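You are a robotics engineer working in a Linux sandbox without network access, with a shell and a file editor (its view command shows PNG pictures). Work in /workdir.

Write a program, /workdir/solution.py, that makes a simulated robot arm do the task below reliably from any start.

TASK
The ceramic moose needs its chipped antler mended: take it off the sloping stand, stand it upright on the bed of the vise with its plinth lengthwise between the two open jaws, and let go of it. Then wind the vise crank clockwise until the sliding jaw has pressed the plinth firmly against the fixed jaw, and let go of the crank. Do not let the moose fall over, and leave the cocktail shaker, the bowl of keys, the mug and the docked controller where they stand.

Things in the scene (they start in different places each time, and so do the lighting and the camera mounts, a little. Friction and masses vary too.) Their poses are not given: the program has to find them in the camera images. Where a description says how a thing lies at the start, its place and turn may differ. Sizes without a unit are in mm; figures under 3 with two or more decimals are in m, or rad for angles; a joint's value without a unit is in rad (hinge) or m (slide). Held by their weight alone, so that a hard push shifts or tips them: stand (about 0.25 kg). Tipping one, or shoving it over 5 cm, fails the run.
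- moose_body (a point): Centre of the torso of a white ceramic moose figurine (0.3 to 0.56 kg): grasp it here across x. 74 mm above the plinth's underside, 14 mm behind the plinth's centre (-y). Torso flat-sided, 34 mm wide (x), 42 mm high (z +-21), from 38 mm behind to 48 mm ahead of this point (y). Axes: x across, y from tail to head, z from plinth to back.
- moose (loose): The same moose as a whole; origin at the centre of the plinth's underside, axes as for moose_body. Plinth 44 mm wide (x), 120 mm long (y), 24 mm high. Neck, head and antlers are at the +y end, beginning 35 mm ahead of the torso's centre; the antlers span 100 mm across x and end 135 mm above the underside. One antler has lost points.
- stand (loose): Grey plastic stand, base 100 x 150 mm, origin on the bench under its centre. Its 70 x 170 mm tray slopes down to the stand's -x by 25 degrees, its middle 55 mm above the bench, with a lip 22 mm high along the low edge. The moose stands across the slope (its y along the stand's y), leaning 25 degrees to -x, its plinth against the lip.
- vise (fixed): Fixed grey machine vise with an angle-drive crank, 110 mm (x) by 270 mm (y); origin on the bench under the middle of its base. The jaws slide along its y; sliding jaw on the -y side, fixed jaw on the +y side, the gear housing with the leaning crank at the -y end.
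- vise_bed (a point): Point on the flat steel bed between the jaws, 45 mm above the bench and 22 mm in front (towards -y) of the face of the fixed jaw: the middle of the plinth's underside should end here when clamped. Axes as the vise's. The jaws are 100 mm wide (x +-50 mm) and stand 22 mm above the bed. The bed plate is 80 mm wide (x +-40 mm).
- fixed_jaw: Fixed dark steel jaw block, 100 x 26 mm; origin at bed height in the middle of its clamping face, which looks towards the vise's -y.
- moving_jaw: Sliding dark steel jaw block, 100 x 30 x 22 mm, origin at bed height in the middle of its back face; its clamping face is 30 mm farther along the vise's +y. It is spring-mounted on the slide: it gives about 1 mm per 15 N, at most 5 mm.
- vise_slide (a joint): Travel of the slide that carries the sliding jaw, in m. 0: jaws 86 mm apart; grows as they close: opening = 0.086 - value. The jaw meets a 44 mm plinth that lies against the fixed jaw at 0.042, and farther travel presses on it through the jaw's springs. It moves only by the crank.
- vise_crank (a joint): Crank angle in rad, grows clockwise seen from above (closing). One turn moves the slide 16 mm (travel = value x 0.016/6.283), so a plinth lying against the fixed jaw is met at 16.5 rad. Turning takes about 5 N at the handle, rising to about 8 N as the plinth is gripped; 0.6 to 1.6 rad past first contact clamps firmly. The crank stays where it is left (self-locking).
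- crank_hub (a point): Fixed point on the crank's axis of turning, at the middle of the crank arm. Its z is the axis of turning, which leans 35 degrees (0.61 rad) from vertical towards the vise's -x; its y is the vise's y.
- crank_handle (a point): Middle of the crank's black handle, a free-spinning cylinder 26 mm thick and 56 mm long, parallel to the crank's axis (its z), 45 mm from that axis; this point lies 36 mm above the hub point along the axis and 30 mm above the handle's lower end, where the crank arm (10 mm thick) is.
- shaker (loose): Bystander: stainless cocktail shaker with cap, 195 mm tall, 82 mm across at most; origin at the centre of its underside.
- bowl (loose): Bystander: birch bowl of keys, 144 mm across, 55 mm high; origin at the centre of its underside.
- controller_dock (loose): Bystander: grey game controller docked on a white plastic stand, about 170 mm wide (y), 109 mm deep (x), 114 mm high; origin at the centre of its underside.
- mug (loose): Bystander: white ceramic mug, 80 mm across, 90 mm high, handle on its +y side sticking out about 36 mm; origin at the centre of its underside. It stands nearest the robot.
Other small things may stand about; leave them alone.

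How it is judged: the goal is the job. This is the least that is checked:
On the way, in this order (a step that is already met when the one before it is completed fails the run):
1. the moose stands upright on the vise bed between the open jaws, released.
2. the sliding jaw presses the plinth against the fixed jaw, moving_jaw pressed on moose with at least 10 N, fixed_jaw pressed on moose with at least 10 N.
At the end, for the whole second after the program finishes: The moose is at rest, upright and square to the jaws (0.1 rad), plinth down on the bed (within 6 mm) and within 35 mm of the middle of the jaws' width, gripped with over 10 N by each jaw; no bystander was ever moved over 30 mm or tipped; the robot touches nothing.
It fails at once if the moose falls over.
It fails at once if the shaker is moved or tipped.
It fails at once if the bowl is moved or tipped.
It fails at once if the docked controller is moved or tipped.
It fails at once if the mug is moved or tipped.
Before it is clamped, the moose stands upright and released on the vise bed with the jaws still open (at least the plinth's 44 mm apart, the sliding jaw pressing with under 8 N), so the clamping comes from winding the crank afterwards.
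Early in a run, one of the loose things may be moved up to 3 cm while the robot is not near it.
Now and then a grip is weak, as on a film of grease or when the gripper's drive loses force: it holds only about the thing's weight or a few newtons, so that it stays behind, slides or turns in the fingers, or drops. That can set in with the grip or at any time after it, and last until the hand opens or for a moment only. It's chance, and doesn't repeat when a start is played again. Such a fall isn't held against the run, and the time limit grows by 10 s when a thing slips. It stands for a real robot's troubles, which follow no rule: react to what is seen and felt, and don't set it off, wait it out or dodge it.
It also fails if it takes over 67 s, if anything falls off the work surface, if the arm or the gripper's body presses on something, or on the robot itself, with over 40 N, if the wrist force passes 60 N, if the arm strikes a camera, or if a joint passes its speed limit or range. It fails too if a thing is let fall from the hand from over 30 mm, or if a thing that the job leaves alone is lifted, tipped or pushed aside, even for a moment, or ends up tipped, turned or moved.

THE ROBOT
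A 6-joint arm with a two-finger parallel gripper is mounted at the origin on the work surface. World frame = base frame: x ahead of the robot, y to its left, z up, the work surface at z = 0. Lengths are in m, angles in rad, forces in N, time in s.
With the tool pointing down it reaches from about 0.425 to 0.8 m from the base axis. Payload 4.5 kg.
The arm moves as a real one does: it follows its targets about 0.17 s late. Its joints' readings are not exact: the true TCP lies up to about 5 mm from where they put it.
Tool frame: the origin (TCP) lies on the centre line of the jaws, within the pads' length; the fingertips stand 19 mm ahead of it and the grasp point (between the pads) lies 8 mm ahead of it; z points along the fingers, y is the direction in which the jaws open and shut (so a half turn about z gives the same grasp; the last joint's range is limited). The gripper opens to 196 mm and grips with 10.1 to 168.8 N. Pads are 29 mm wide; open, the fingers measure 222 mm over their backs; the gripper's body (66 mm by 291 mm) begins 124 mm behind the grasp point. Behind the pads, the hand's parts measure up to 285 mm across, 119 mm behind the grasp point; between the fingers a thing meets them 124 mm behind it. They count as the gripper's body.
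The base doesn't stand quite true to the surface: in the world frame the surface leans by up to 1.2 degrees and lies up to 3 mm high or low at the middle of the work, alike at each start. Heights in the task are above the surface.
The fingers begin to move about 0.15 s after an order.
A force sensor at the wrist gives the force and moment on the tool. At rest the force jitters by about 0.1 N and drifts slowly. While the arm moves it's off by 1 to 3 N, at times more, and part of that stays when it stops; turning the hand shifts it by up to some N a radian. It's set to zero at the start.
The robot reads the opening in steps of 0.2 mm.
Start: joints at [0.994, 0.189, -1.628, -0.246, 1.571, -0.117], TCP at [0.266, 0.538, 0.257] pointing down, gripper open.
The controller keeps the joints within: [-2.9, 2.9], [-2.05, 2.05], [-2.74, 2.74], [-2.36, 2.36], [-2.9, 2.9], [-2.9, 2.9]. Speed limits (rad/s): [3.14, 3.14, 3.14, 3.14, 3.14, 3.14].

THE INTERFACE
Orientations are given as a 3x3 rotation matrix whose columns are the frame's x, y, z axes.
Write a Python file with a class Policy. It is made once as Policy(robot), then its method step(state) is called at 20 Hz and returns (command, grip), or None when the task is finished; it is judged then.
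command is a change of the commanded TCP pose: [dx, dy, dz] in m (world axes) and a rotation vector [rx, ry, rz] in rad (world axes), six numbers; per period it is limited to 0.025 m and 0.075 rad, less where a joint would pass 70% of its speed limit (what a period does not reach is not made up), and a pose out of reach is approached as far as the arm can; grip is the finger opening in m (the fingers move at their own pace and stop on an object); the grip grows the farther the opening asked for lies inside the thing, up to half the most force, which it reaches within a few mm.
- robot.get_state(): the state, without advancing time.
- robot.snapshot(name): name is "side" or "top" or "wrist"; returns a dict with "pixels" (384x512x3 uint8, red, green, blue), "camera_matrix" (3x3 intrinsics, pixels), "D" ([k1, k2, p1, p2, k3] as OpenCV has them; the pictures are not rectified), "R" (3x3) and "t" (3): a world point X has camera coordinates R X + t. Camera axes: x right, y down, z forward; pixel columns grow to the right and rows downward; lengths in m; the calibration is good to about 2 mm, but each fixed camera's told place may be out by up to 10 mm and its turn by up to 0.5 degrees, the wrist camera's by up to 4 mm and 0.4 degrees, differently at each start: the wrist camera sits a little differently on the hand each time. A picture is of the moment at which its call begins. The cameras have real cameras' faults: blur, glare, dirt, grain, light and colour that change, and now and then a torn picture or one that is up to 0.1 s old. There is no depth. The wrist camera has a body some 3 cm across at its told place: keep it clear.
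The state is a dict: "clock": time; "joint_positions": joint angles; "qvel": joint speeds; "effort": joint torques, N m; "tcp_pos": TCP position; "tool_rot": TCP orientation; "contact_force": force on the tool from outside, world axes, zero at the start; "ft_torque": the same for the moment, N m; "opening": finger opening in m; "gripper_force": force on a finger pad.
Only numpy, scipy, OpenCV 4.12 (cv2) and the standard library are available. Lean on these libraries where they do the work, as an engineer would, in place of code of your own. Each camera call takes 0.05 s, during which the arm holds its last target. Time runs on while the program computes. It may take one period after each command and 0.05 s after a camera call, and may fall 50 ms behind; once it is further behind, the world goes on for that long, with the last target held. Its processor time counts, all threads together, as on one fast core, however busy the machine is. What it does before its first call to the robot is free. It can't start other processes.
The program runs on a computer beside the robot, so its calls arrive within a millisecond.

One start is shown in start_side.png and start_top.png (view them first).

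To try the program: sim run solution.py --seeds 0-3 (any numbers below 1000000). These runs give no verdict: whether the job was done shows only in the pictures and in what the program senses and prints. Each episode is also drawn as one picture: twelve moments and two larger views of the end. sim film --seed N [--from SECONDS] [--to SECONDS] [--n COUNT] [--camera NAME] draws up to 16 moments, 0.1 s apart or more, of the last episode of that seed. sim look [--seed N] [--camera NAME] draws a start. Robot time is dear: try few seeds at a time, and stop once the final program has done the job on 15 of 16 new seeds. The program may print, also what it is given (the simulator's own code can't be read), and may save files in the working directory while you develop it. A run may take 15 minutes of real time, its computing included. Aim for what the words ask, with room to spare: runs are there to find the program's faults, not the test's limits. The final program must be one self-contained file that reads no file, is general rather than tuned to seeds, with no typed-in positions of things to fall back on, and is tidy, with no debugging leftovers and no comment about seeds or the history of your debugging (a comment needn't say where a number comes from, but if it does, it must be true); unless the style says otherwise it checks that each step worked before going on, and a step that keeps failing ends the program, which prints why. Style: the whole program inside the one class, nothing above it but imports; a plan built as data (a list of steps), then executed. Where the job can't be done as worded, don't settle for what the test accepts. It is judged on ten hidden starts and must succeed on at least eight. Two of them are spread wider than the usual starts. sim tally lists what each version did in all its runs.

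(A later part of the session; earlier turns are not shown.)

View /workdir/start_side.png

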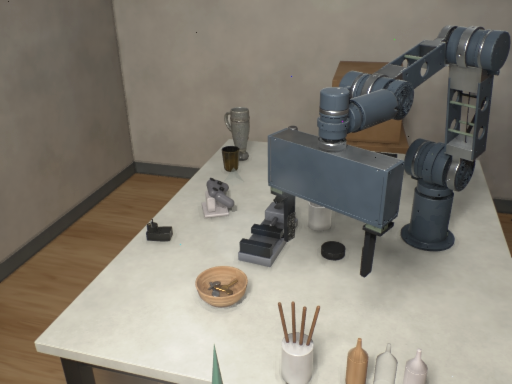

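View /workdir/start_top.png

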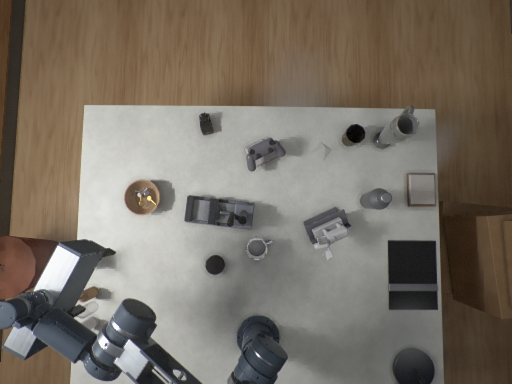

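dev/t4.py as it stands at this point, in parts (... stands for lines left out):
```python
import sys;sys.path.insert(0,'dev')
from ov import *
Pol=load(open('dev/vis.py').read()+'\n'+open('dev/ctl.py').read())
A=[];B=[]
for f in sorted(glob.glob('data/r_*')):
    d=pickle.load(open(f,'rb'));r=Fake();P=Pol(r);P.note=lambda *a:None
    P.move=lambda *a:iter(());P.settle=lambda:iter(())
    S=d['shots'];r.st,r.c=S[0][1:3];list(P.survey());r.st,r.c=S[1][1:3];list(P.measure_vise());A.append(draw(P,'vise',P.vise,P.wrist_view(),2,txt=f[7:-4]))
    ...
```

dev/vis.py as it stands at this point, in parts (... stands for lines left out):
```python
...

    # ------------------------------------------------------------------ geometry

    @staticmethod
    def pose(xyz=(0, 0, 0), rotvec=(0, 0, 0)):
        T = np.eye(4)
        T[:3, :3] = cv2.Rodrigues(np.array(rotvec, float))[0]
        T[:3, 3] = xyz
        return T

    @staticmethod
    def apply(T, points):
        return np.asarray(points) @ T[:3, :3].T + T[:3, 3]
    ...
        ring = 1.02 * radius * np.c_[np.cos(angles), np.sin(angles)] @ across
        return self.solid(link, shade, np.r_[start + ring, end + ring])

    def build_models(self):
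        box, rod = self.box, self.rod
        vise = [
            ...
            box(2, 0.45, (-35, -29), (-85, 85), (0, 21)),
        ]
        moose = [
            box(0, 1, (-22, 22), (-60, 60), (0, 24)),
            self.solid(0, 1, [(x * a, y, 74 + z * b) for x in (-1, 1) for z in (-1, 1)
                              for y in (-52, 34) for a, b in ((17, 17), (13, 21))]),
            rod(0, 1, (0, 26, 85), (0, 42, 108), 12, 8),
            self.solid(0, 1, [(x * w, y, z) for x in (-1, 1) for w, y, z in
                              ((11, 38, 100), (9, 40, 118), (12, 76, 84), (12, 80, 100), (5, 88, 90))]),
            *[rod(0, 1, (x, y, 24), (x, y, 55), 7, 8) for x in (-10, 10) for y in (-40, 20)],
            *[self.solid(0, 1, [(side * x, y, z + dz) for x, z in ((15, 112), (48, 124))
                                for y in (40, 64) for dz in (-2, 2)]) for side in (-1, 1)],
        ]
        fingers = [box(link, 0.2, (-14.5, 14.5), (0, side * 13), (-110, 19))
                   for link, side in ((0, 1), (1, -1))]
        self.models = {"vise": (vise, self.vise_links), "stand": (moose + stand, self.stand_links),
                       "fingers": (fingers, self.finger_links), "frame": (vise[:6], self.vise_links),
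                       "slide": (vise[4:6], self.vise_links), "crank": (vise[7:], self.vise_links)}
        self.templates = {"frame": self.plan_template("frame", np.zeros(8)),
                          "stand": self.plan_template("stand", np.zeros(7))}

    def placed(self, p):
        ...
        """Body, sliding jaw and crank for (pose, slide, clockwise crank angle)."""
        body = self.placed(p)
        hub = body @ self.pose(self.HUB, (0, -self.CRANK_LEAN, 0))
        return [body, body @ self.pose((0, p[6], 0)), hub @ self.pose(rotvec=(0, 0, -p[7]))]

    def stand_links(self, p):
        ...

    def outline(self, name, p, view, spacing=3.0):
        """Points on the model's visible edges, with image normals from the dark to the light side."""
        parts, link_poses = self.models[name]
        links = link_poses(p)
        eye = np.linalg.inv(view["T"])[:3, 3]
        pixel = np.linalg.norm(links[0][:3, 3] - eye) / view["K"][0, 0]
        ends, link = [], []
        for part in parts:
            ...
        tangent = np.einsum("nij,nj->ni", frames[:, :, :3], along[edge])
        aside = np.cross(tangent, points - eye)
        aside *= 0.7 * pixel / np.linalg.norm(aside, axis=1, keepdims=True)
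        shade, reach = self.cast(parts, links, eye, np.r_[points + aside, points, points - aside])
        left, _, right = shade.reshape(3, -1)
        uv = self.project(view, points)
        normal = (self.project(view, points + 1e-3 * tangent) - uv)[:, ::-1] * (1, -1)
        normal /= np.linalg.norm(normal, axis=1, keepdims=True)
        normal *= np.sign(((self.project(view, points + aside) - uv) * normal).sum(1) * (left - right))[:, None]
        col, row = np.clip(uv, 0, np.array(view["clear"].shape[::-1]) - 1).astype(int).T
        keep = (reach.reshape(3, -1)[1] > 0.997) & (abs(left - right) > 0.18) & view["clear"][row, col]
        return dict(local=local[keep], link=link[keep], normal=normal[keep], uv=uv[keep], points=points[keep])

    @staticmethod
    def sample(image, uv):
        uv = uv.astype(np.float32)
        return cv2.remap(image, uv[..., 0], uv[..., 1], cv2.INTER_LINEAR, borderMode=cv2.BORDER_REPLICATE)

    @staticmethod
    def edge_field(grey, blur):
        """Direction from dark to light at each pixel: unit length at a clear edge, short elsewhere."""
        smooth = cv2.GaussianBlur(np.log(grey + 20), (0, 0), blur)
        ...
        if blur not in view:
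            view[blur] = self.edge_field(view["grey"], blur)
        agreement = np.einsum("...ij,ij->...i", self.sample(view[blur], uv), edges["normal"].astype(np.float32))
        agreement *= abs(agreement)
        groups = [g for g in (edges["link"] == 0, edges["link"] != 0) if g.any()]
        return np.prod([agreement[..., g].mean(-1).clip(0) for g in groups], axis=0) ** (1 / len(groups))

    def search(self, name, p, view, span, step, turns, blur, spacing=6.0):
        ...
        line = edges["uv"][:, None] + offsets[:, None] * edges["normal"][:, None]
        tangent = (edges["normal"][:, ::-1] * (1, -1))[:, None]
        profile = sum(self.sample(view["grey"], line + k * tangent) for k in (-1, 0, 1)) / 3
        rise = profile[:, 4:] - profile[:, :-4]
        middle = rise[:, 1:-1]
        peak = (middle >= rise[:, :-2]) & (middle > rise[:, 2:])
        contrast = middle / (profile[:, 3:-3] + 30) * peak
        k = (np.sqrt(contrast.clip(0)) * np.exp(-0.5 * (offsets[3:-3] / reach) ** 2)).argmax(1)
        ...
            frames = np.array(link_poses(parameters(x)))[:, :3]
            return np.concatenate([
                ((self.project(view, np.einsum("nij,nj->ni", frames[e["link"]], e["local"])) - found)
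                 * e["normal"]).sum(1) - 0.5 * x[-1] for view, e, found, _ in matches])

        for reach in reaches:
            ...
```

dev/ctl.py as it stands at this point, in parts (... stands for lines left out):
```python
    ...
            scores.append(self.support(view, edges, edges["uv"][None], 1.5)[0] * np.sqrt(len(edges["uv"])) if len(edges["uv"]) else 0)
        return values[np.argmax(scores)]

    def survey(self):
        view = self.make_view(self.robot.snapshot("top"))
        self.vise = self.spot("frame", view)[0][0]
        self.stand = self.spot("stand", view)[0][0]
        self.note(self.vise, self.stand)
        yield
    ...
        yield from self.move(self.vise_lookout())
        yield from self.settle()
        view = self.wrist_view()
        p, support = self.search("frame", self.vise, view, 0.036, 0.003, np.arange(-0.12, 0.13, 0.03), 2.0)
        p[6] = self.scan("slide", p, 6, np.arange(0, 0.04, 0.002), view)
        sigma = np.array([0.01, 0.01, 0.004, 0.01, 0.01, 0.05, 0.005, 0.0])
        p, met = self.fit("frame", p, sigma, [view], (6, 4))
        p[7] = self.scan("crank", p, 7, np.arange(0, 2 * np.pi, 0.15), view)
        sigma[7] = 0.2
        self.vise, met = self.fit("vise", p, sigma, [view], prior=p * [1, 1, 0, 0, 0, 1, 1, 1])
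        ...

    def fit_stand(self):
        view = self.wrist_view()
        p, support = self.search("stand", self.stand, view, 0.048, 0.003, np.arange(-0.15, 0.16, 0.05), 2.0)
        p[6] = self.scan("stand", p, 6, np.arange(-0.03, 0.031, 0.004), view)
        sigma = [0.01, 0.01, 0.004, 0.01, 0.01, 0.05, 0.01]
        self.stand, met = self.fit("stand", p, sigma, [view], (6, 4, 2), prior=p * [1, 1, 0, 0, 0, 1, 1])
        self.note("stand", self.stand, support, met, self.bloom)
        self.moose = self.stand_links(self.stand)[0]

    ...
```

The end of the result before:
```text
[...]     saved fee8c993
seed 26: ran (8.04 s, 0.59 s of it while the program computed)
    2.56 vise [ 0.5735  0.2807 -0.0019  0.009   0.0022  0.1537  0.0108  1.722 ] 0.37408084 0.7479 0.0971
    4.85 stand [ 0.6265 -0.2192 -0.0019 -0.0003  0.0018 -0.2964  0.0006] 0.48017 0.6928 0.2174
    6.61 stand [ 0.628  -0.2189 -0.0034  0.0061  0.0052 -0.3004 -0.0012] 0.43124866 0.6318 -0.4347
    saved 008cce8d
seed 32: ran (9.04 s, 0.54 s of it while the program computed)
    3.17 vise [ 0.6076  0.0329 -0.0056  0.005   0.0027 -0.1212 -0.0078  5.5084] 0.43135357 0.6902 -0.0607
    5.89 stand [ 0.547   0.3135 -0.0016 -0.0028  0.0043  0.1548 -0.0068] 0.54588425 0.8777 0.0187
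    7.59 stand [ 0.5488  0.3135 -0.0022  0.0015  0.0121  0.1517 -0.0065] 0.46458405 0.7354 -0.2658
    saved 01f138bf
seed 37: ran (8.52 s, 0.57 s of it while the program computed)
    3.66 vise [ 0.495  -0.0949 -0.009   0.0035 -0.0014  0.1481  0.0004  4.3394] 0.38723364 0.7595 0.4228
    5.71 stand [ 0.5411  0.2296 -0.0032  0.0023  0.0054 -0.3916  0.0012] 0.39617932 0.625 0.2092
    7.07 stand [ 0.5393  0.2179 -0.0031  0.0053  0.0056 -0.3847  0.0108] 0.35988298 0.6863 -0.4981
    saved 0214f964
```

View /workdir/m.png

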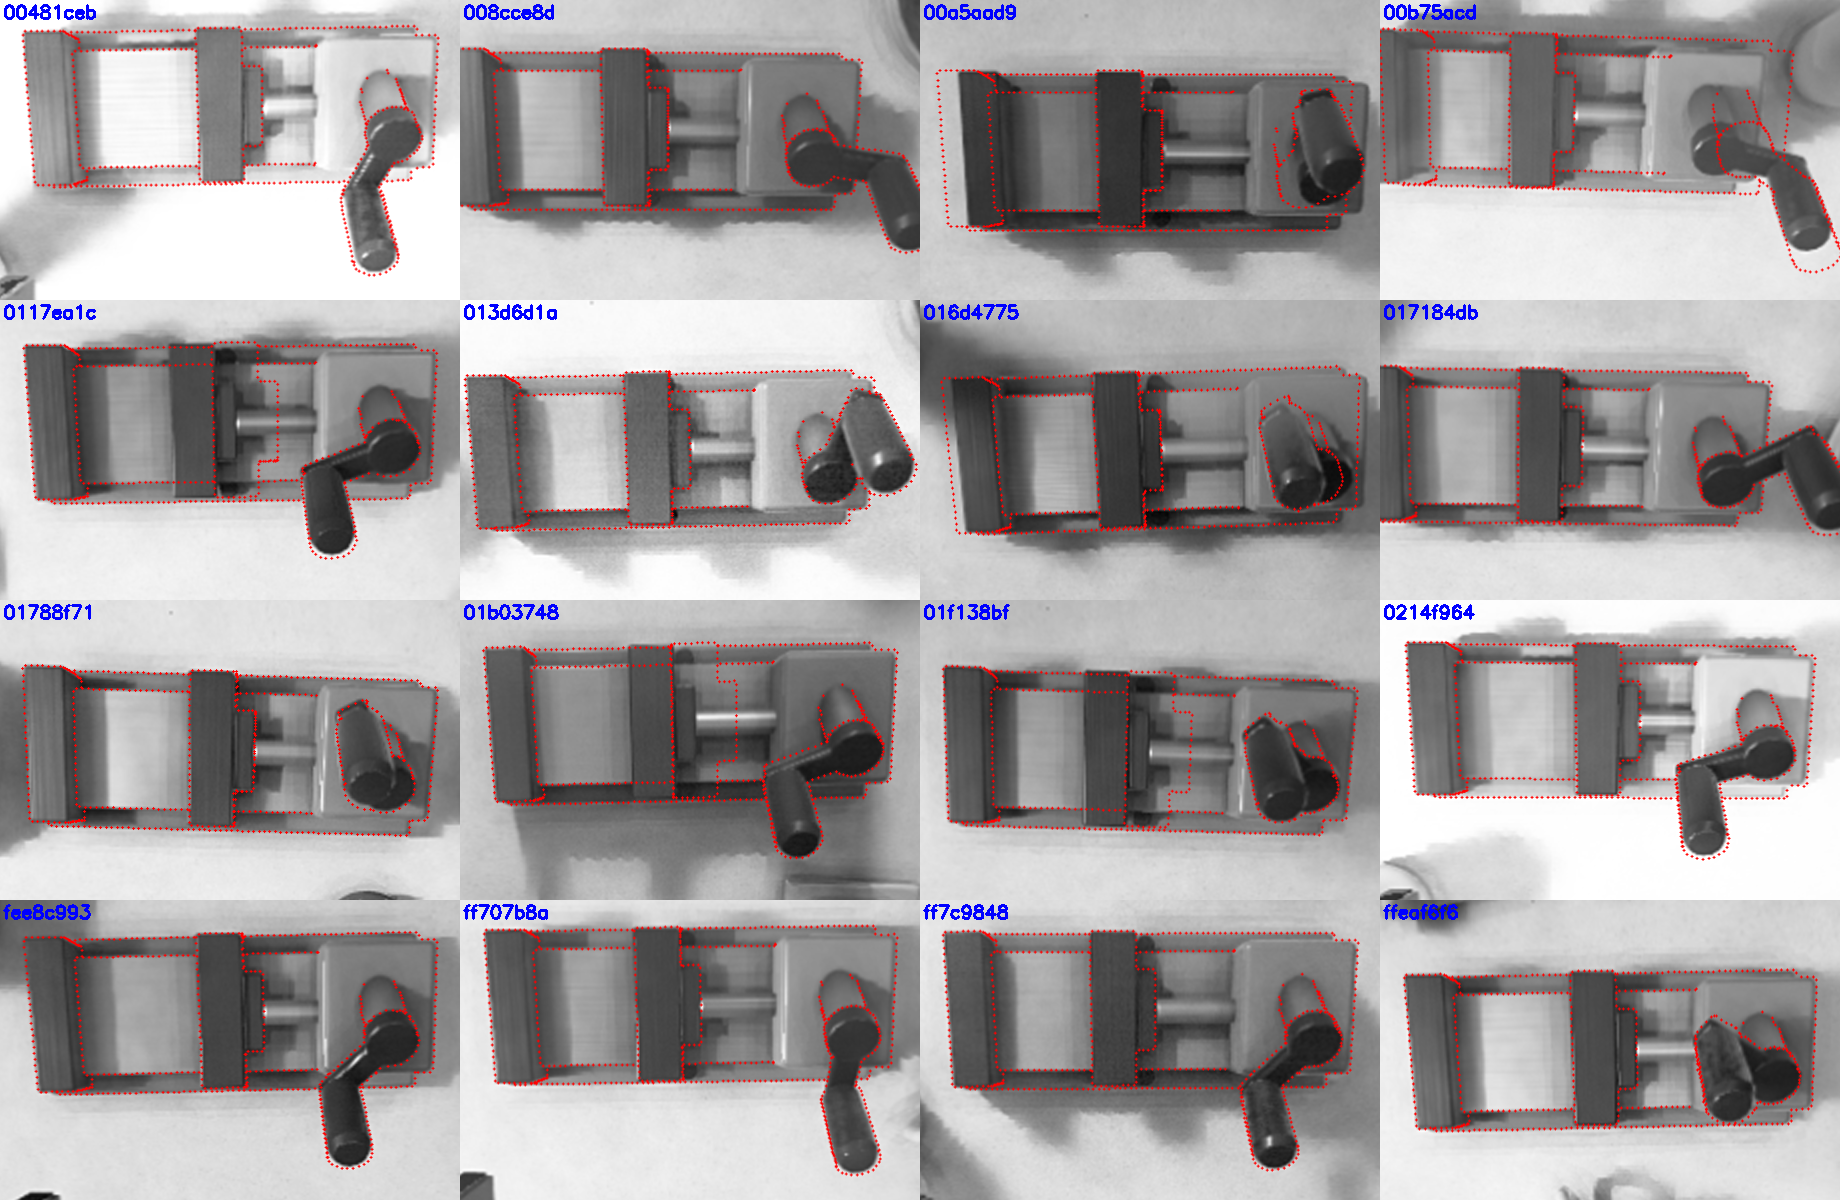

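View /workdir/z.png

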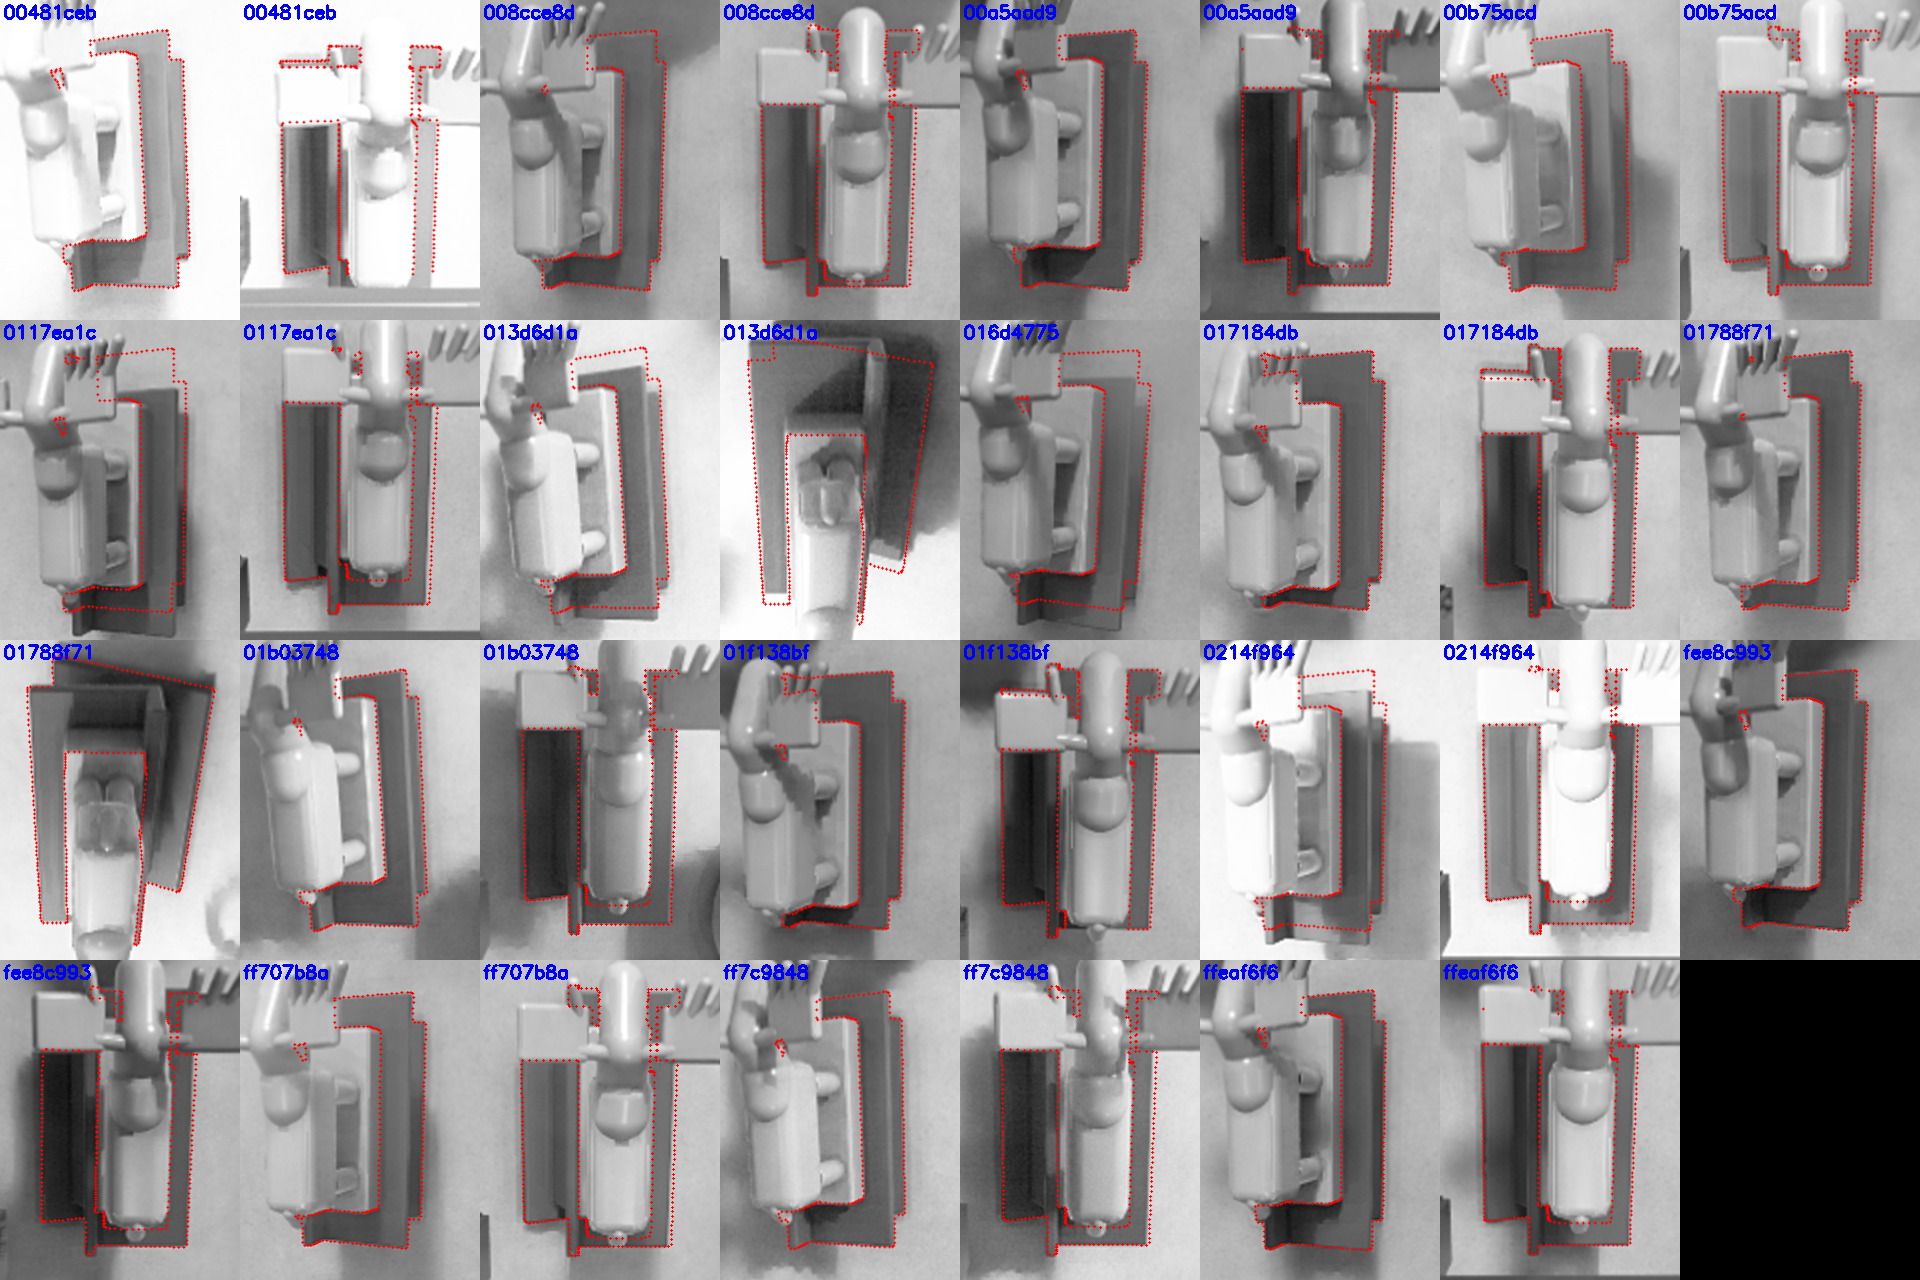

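```bash
cd /workdir; python3 - <<'E'
s=open('dev/vis.py').read()
# unsigned outlines
a=s.index("        shade, reach = self.cast(parts, links, eye, np.r_");b=s.index("    @staticmethod\n    def sample")
s=s[:a]+'''        shade, reach = self.cast(parts, links, eye, np.r_[points + aside, points, points - aside])
        shade, reach = shade.reshape(3, -1), reach.reshape(3, -1).clip(0, 2)
        contrast = shade[0] - shade[2]
        signed = abs(contrast) > 0.18
        uv = self.project(view, points)
        normal = (self.project(view, points + 1e-3 * tangent) - uv)[:, ::-1] * (1, -1)
        normal /= np.linalg.norm(normal, axis=1, keepdims=True) + 1e-12
        normal[((self.project(view, points + aside) - uv) * normal).sum(1) * contrast < 0] *= -1
        white_rim = (shade.min(0) == 1) & (abs(reach[0] - reach[2]) > 0.04)
        col, row = np.clip(uv, 0, np.array(view["clear"].shape[::-1]) - 1).astype(int).T
        keep = (reach[1] > 0.997) & (signed | white_rim & faint) & view["clear"][row, col]
        lengthwise = abs(along[edge, 1]) > 0.7 * np.linalg.norm(along[edge], axis=1)
        edges = dict(local=local, link=link, normal=normal, uv=uv, points=points, signed=signed,
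                     group=2 * (link > 0) + lengthwise)
        return {key: values[keep] for key, values in edges.items()}

'''+s[b:]
s=s.replace("parts, link_poses = self.models[name]\n        links = link_poses(p)\n        eye","parts, link_poses = self.models[name]\n        faint = name != 'top stand'\n        links = link_poses(p)\n        eye")
s=s.replace('''        agreement *= abs(agreement)
        groups = [g for g in (edges["link"] == 0, edges["link"] != 0) if g.any()]
        return np.prod([agreement[..., g].mean(-1).clip(0) for g in groups], axis=0) ** (1 / len(groups))''','''        agreement *= np.where(edges["signed"], abs(agreement), agreement)
        groups = [edges["group"] == g for g in range(4)]
        means = [agreement[..., g].mean(-1).clip(0.02) for g in groups if g.sum() > 3] or [np.zeros(len(uv))]
        return np.prod(means, axis=0) ** (1 / len(means))''')
s=s.replace('''        rise = profile[:, 4:] - profile[:, :-4]
''','''        rise = profile[:, 4:] - profile[:, :-4]
        rise = np.where(edges["signed"][:, None], rise, abs(rise))
''')
s=s.replace('''.sum(1) - 0.5 * x[-1] for''','''.sum(1) - 0.5 * x[-1] * e["signed"] for''')
a=s.index("        moose = [");b=s.index("        fingers = [")
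s=s[:a]+'''        moose = [
            box(0, 1, (-22, 22), (-60, 60), (0, 24)),
            self.blob(0, 1, [(x, y, z) for x in (-12, 12) for y in (-47, 29) for z in (58, 90)], 5),
            self.blob(0, 1, [(0, 12, 92), (0, 22, 92)], 13),
            self.blob(0, 1, [(0, 28, 84), (0, 44, 104)], 12),
            self.blob(0, 1, [(0, 48, 107), (0, 75, 93)], 12),
            self.blob(0, 1, [(0, -54, 86), (0, -57, 78)], 4),
            *[rod(0, 1, (x, y, 24), (x, y, 55), 7, 8) for x in (-10, 10) for y in (-40, 20)],
            *[self.solid(0, 1, [(side * x, y, z + dz) for x, z in ((15, 112), (48, 124))
                                for y in (40.5, 64.5) for dz in (-2, 2)]) for side in (-1, 1)],
        ]
'''+s[b:]
s=s.replace("    def build_models",'''    def blob(self, link, shade, centres, radius):
        """The hull of equal balls."""
        ball = np.indices((3, 3, 3)).reshape(3, -1).T - 1.0
        ball = ball[ball.any(1)]
        ball *= 1.03 * radius / np.linalg.norm(ball, axis=1, keepdims=True)
        return self.solid(link, shade, (np.array(centres)[:, None] + ball).reshape(-1, 3))

    def build_models''')
s=s.replace('''"frame": (vise[:6], self.vise_links),''','''"frame": (vise[:6]+[dict(v,link=3) for v in vise[6:8]], self.vise_links),"top stand": (moose + stand, self.stand_links),''')
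s=s.replace("hub @ self.pose(rotvec=(0, 0, -p[7]))]","hub @ self.pose(rotvec=(0, 0, -p[7])), hub]").replace("2 * (link > 0) + lengthwise","2 * np.isin(link,(1,2)) + lengthwise")
s=s.replace('"stand": self.plan_template("stand"','"top stand": self.plan_template("top stand"')
open('dev/vis.py','w').write(s)
c=open('dev/ctl.py').read()
c=c.replace('self.spot("stand"','self.spot("top stand"')
c=c.replace('''    def survey(self):''','''    def locate(self, name, p, view, slides, sigma, span=0.036):
        """Find a model near p with its sliding link at one of some places; best fit and its support."""
        turns = np.arange(-0.12, 0.13, 0.06)
        guesses = [self.search(name, np.r_[p[:6], slide, p[7:]], view, span, 0.004, turns, 2.0) for slide in slides]
        fits = []
        for guess, _ in sorted(guesses, key=lambda g: -g[1])[:3]:
            q, _ = self.fit(name, guess, sigma, [view], (6, 3))
            edges = self.outline(name, q, view)
            fits.append((q, self.support(view, edges, edges["uv"][None], 1.0)[0]))
        return max(fits, key=lambda f: f[1])

    def survey(self):''')
a=c.index('        p, support = self.search("frame"');b=c.index('        p[7] = self.scan("crank"')
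c=c[:a]+'''        sigma = np.array([0.01, 0.01, 0.004, 0.01, 0.01, 0.05, 0.005, 0.0])
        p, support = self.locate("frame", self.vise, view, np.arange(0, 0.033, 0.004), sigma)
'''+c[b:]
a=c.index('        p, support = self.search("stand"');b=c.index('        self.stand, met = self.fit("stand"')
c=c[:a]+'''        sigma = [0.01, 0.01, 0.004, 0.01, 0.01, 0.05, 0.01]
        p, support = self.locate("stand", self.stand * [1, 1, 0, 0, 0, 1, 1], view, np.arange(-0.025, 0.026, 0.005), sigma, 0.048)
'''+c[b:]
open('dev/ctl.py','w').write(c)
t=open('dev/t4.py').read()
t=t.replace("P.note=lambda *a:None","P.note=lambda *a:print(f[7:-4],'%.2f'%time.process_time(),*a) if a[0] .__class__==str else 0").replace("2,120,160","2,150,170").replace("B,8","B,7")
open('dev/t4.py','w').write(t)
E
OMP_NUM_THREADS=1 python3 dev/t4.py | grep -v mount
```

View /workdir/m.png

View /workdir/z.png

```text
00481ceb 1.20 vise [ 0.6034  0.3781 -0.0021  0.0058  0.0011 -0.3335 -0.0001  3.4609] 0.35853493 0.7235023041474654 0.2153213518230492
00481ceb 1.90 stand [ 0.5945 -0.1019 -0.0046  0.0043  0.0047  0.208   0.0116] 0.3618138 0.5806451612903226 0.17576534423275234
00481ceb 2.68 stand [ 0.5969 -0.1023 -0.005  -0.0006  0.0079  0.1953  0.0109] 0.3056451 0.5827956989247312 0.23017915211389106
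008cce8d 3.62 vise [ 0.5735  0.2807 -0.002   0.0091  0.0024  0.1534 -0.0038  1.7202] 0.28624678 0.7077625570776256 0.12211772425524366
008cce8d 4.32 stand [ 0.6267 -0.2202 -0.0064  0.0042  0.0128 -0.3014 -0.    ] 0.37616757 0.6856435643564357 0.10291790591881173
008cce8d 5.11 stand [ 0.6291 -0.2215 -0.0099  0.0139  0.0116 -0.2995  0.0027] 0.39732984 0.7177242888402626 -0.2981947744696998
00a5aad9 5.98 vise [ 0.4973 -0.0397 -0.0072  0.0081  0.0038 -0.1446  0.0221  6.0069] 0.4177594 0.8177676537585421 0.263161619582844
00a5aad9 6.74 stand [ 0.5413  0.2833 -0.0036  0.0124  0.0154 -0.4124  0.0053] 0.47421584 0.676056338028169 0.005195639603074639
00a5aad9 7.48 stand [ 0.5451  0.28   -0.0063  0.0093  0.0072 -0.4119  0.006 ] 0.42384407 0.6153846153846154 -0.3402164509078353
00b75acd 8.34 vise [ 0.6538  0.269  -0.005   0.0055  0.0039  0.2233  0.0115  1.8083] 0.29789865 0.7528344671201814 0.14455645871761394
00b75acd 9.08 stand [ 0.6796 -0.2325 -0.0078  0.0027 -0.0028  0.0856  0.0046] 0.33515197 0.6309523809523809 0.09561716462908877
00b75acd 10.07 stand [ 0.6838 -0.2322 -0.0111  0.008   0.0038  0.0875  0.0064] 0.31548345 0.7456521739130435 -0.5385868073577245
0117ea1c 10.97 vise [ 0.6176  0.2306 -0.0073  0.0084  0.0036 -0.2879 -0.0105  4.2702] 0.31899175 0.6858513189448441 0.08135130247583686
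0117ea1c 11.73 stand [ 0.5722 -0.2887 -0.0104  0.0049  0.0071 -0.2953  0.0142] 0.42073888 0.6374407582938388 0.19907736520729533
0117ea1c 12.61 stand [ 0.5755 -0.2868 -0.0054  0.0024 -0.0019 -0.297   0.0102] 0.35355243 0.6047430830039525 -0.6898950886839201
013d6d1a 13.53 vise [ 0.3903 -0.1891 -0.0102  0.0048  0.0004  0.3203  0.0075  0.2336] 0.35657027 0.8063725490196079 0.24928841147166825
013d6d1a 14.30 stand [ 0.4459  0.1386 -0.0076  0.0061  0.0124  0.3731  0.011 ] 0.44540295 0.7189695550351288 -0.05826201787139963
013d6d1a 15.37 stand [ 0.4509  0.1394  0.0018 -0.0028  0.0204  0.3631  0.0142] 0.32106444 0.5810055865921788 0.267175715275608
016d4775 16.24 vise [ 0.4297  0.3987 -0.0013 -0.0001  0.0023  0.3366  0.0205  5.6271] 0.37168097 0.7454128440366973 0.10341151409269167
016d4775 17.07 stand [ 0.4647 -0.0826 -0.0031 -0.0022  0.0034 -0.1445  0.0165] 0.41470623 0.7328767123287672 0.06833990260759229
017184db 17.94 vise [ 0.6008 -0.1297 -0.0057  0.0074 -0.0045 -0.1589  0.0081  0.9378] 0.4708734 0.7981220657276995 0.09829389236277063
017184db 18.74 stand [ 0.6457  0.1692 -0.0009  0.0035  0.0052 -0.445  -0.0082] 0.41584966 0.6174334140435835 0.13235496250821485
017184db 19.50 stand [ 0.6472  0.1674 -0.0031  0.0075  0.0071 -0.4455 -0.009 ] 0.4176853 0.6706586826347305 -0.43680266200953055
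01788f71 20.39 vise [ 0.4774  0.3158 -0.0036 -0.0006 -0.0028 -0.3238  0.0266  5.1815] 0.34271264 0.5472972972972973 -0.010383050528398517
01788f71 21.17 stand [ 0.449  -0.1513 -0.0078  0.0065  0.0109 -0.3326 -0.005 ] 0.45016593 0.6968215158924206 0.002743738440829241
01788f71 22.18 stand [ 0.4537 -0.1488 -0.0047  0.0082  0.0104 -0.3281 -0.0049] 0.4220789 0.7156133828996283 0.18103887548634776
01b03748 23.05 vise [ 0.5057 -0.2208 -0.0079  0.0085 -0.0004  0.3206  0.0185  4.2933] 0.35667405 0.7852193995381063 0.33048386605697894
01b03748 23.78 stand [ 0.5526  0.1118 -0.0043  0.0049  0.0161 -0.0829  0.009 ] 0.4567013 0.6855036855036855 -0.026877331995313166
01b03748 24.56 stand [ 0.5526  0.1113 -0.0017  0.0034  0.0102 -0.0804  0.0081] 0.37134364 0.5714285714285714 0.4520896875425364
01f138bf 25.44 vise [ 0.6076  0.0329 -0.0052  0.0063  0.0023 -0.1209  0.02    5.5026] 0.34387907 0.7835820895522388 -0.04300127455634606
01f138bf 26.20 stand [ 0.5468  0.3136 -0.0013 -0.0024  0.0124  0.1511 -0.007 ] 0.45017517 0.7204819277108434 -0.022804530952780875
01f138bf 27.00 stand [ 0.5487  0.3134 -0.0033  0.0041  0.0133  0.1537 -0.0053] 0.37209693 0.7186858316221766 -0.16168156880947657
0214f964 27.85 vise [ 0.495  -0.0949 -0.009   0.0034 -0.0014  0.1481  0.0004  4.3393] 0.39396027 0.7595238095238095 0.4276862989253512
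0214f964 28.54 stand [ 0.5368  0.2194 -0.0034  0.008   0.005  -0.3886  0.0119] 0.38848025 0.6032482598607889 0.14109500915547876
0214f964 29.30 stand [ 0.5379  0.2173 -0.0037  0.0045  0.009  -0.3879  0.0111] 0.3491335 0.49448123620309054 0.2128891852643838
fee8c993 30.17 vise [ 0.604  -0.0623 -0.0055  0.0063  0.0008  0.0224 -0.0003  3.829 ] 0.47269186 0.8603603603603603 0.1704811054315777
fee8c993 30.88 stand [ 0.5967  0.2557 -0.003   0.0041  0.0096  0.4425  0.0057] 0.4434685 0.6872037914691943 0.022716415154155636
fee8c993 31.67 stand [0.5965 0.2561 0.0001 0.0018 0.0076 0.4389 0.0062] 0.43021697 0.5814889336016097 0.250594219574336
ff707b8a 32.55 vise [ 0.5522  0.2907 -0.0048  0.0042  0.0018 -0.2793  0.0144  3.1478] 0.37726447 0.8061002178649237 0.08377811557345824
ff707b8a 33.29 stand [ 0.5555 -0.1992 -0.0071  0.0059  0.0037 -0.3977  0.0021] 0.38217336 0.6754176610978521 0.09899452161825095
ff707b8a 34.15 stand [ 0.5572 -0.2002 -0.0086  0.0088  0.0083 -0.4     0.0027] 0.33504236 0.5314533622559653 -0.1199571873298467
ff7c9848 34.95 vise [ 0.4749 -0.0294 -0.0051  0.0097 -0.0025  0.2573  0.017   3.7871] 0.42490804 0.8183908045977012 0.26402128795717267
ff7c9848 35.73 stand [ 0.5046  0.264  -0.0038  0.0006  0.0094  0.1905  0.0092] 0.40974498 0.6690821256038647 0.09075315566733129
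ff7c9848 36.48 stand [ 0.5057  0.264  -0.0025  0.0042  0.0087  0.2037  0.0103] 0.40549678 0.5241090146750524 0.3005143061019063
ffeaf6f6 37.35 vise [ 0.6022  0.0195 -0.0068  0.0036  0.0022 -0.1288  0.0036  5.3639] 0.49444255 0.829683698296837 -0.0003624154993263186
ffeaf6f6 38.16 stand [ 0.5751  0.3076 -0.0017  0.0015  0.0169 -0.246   0.0093] 0.46417144 0.7407407407407407 -0.0007705807646787659
ffeaf6f6 39.01 stand [ 0.5793  0.3045 -0.0071  0.0142  0.0119 -0.2425  0.012 ] 0.44137144 0.7371663244353183 -0.5550230659762173
```

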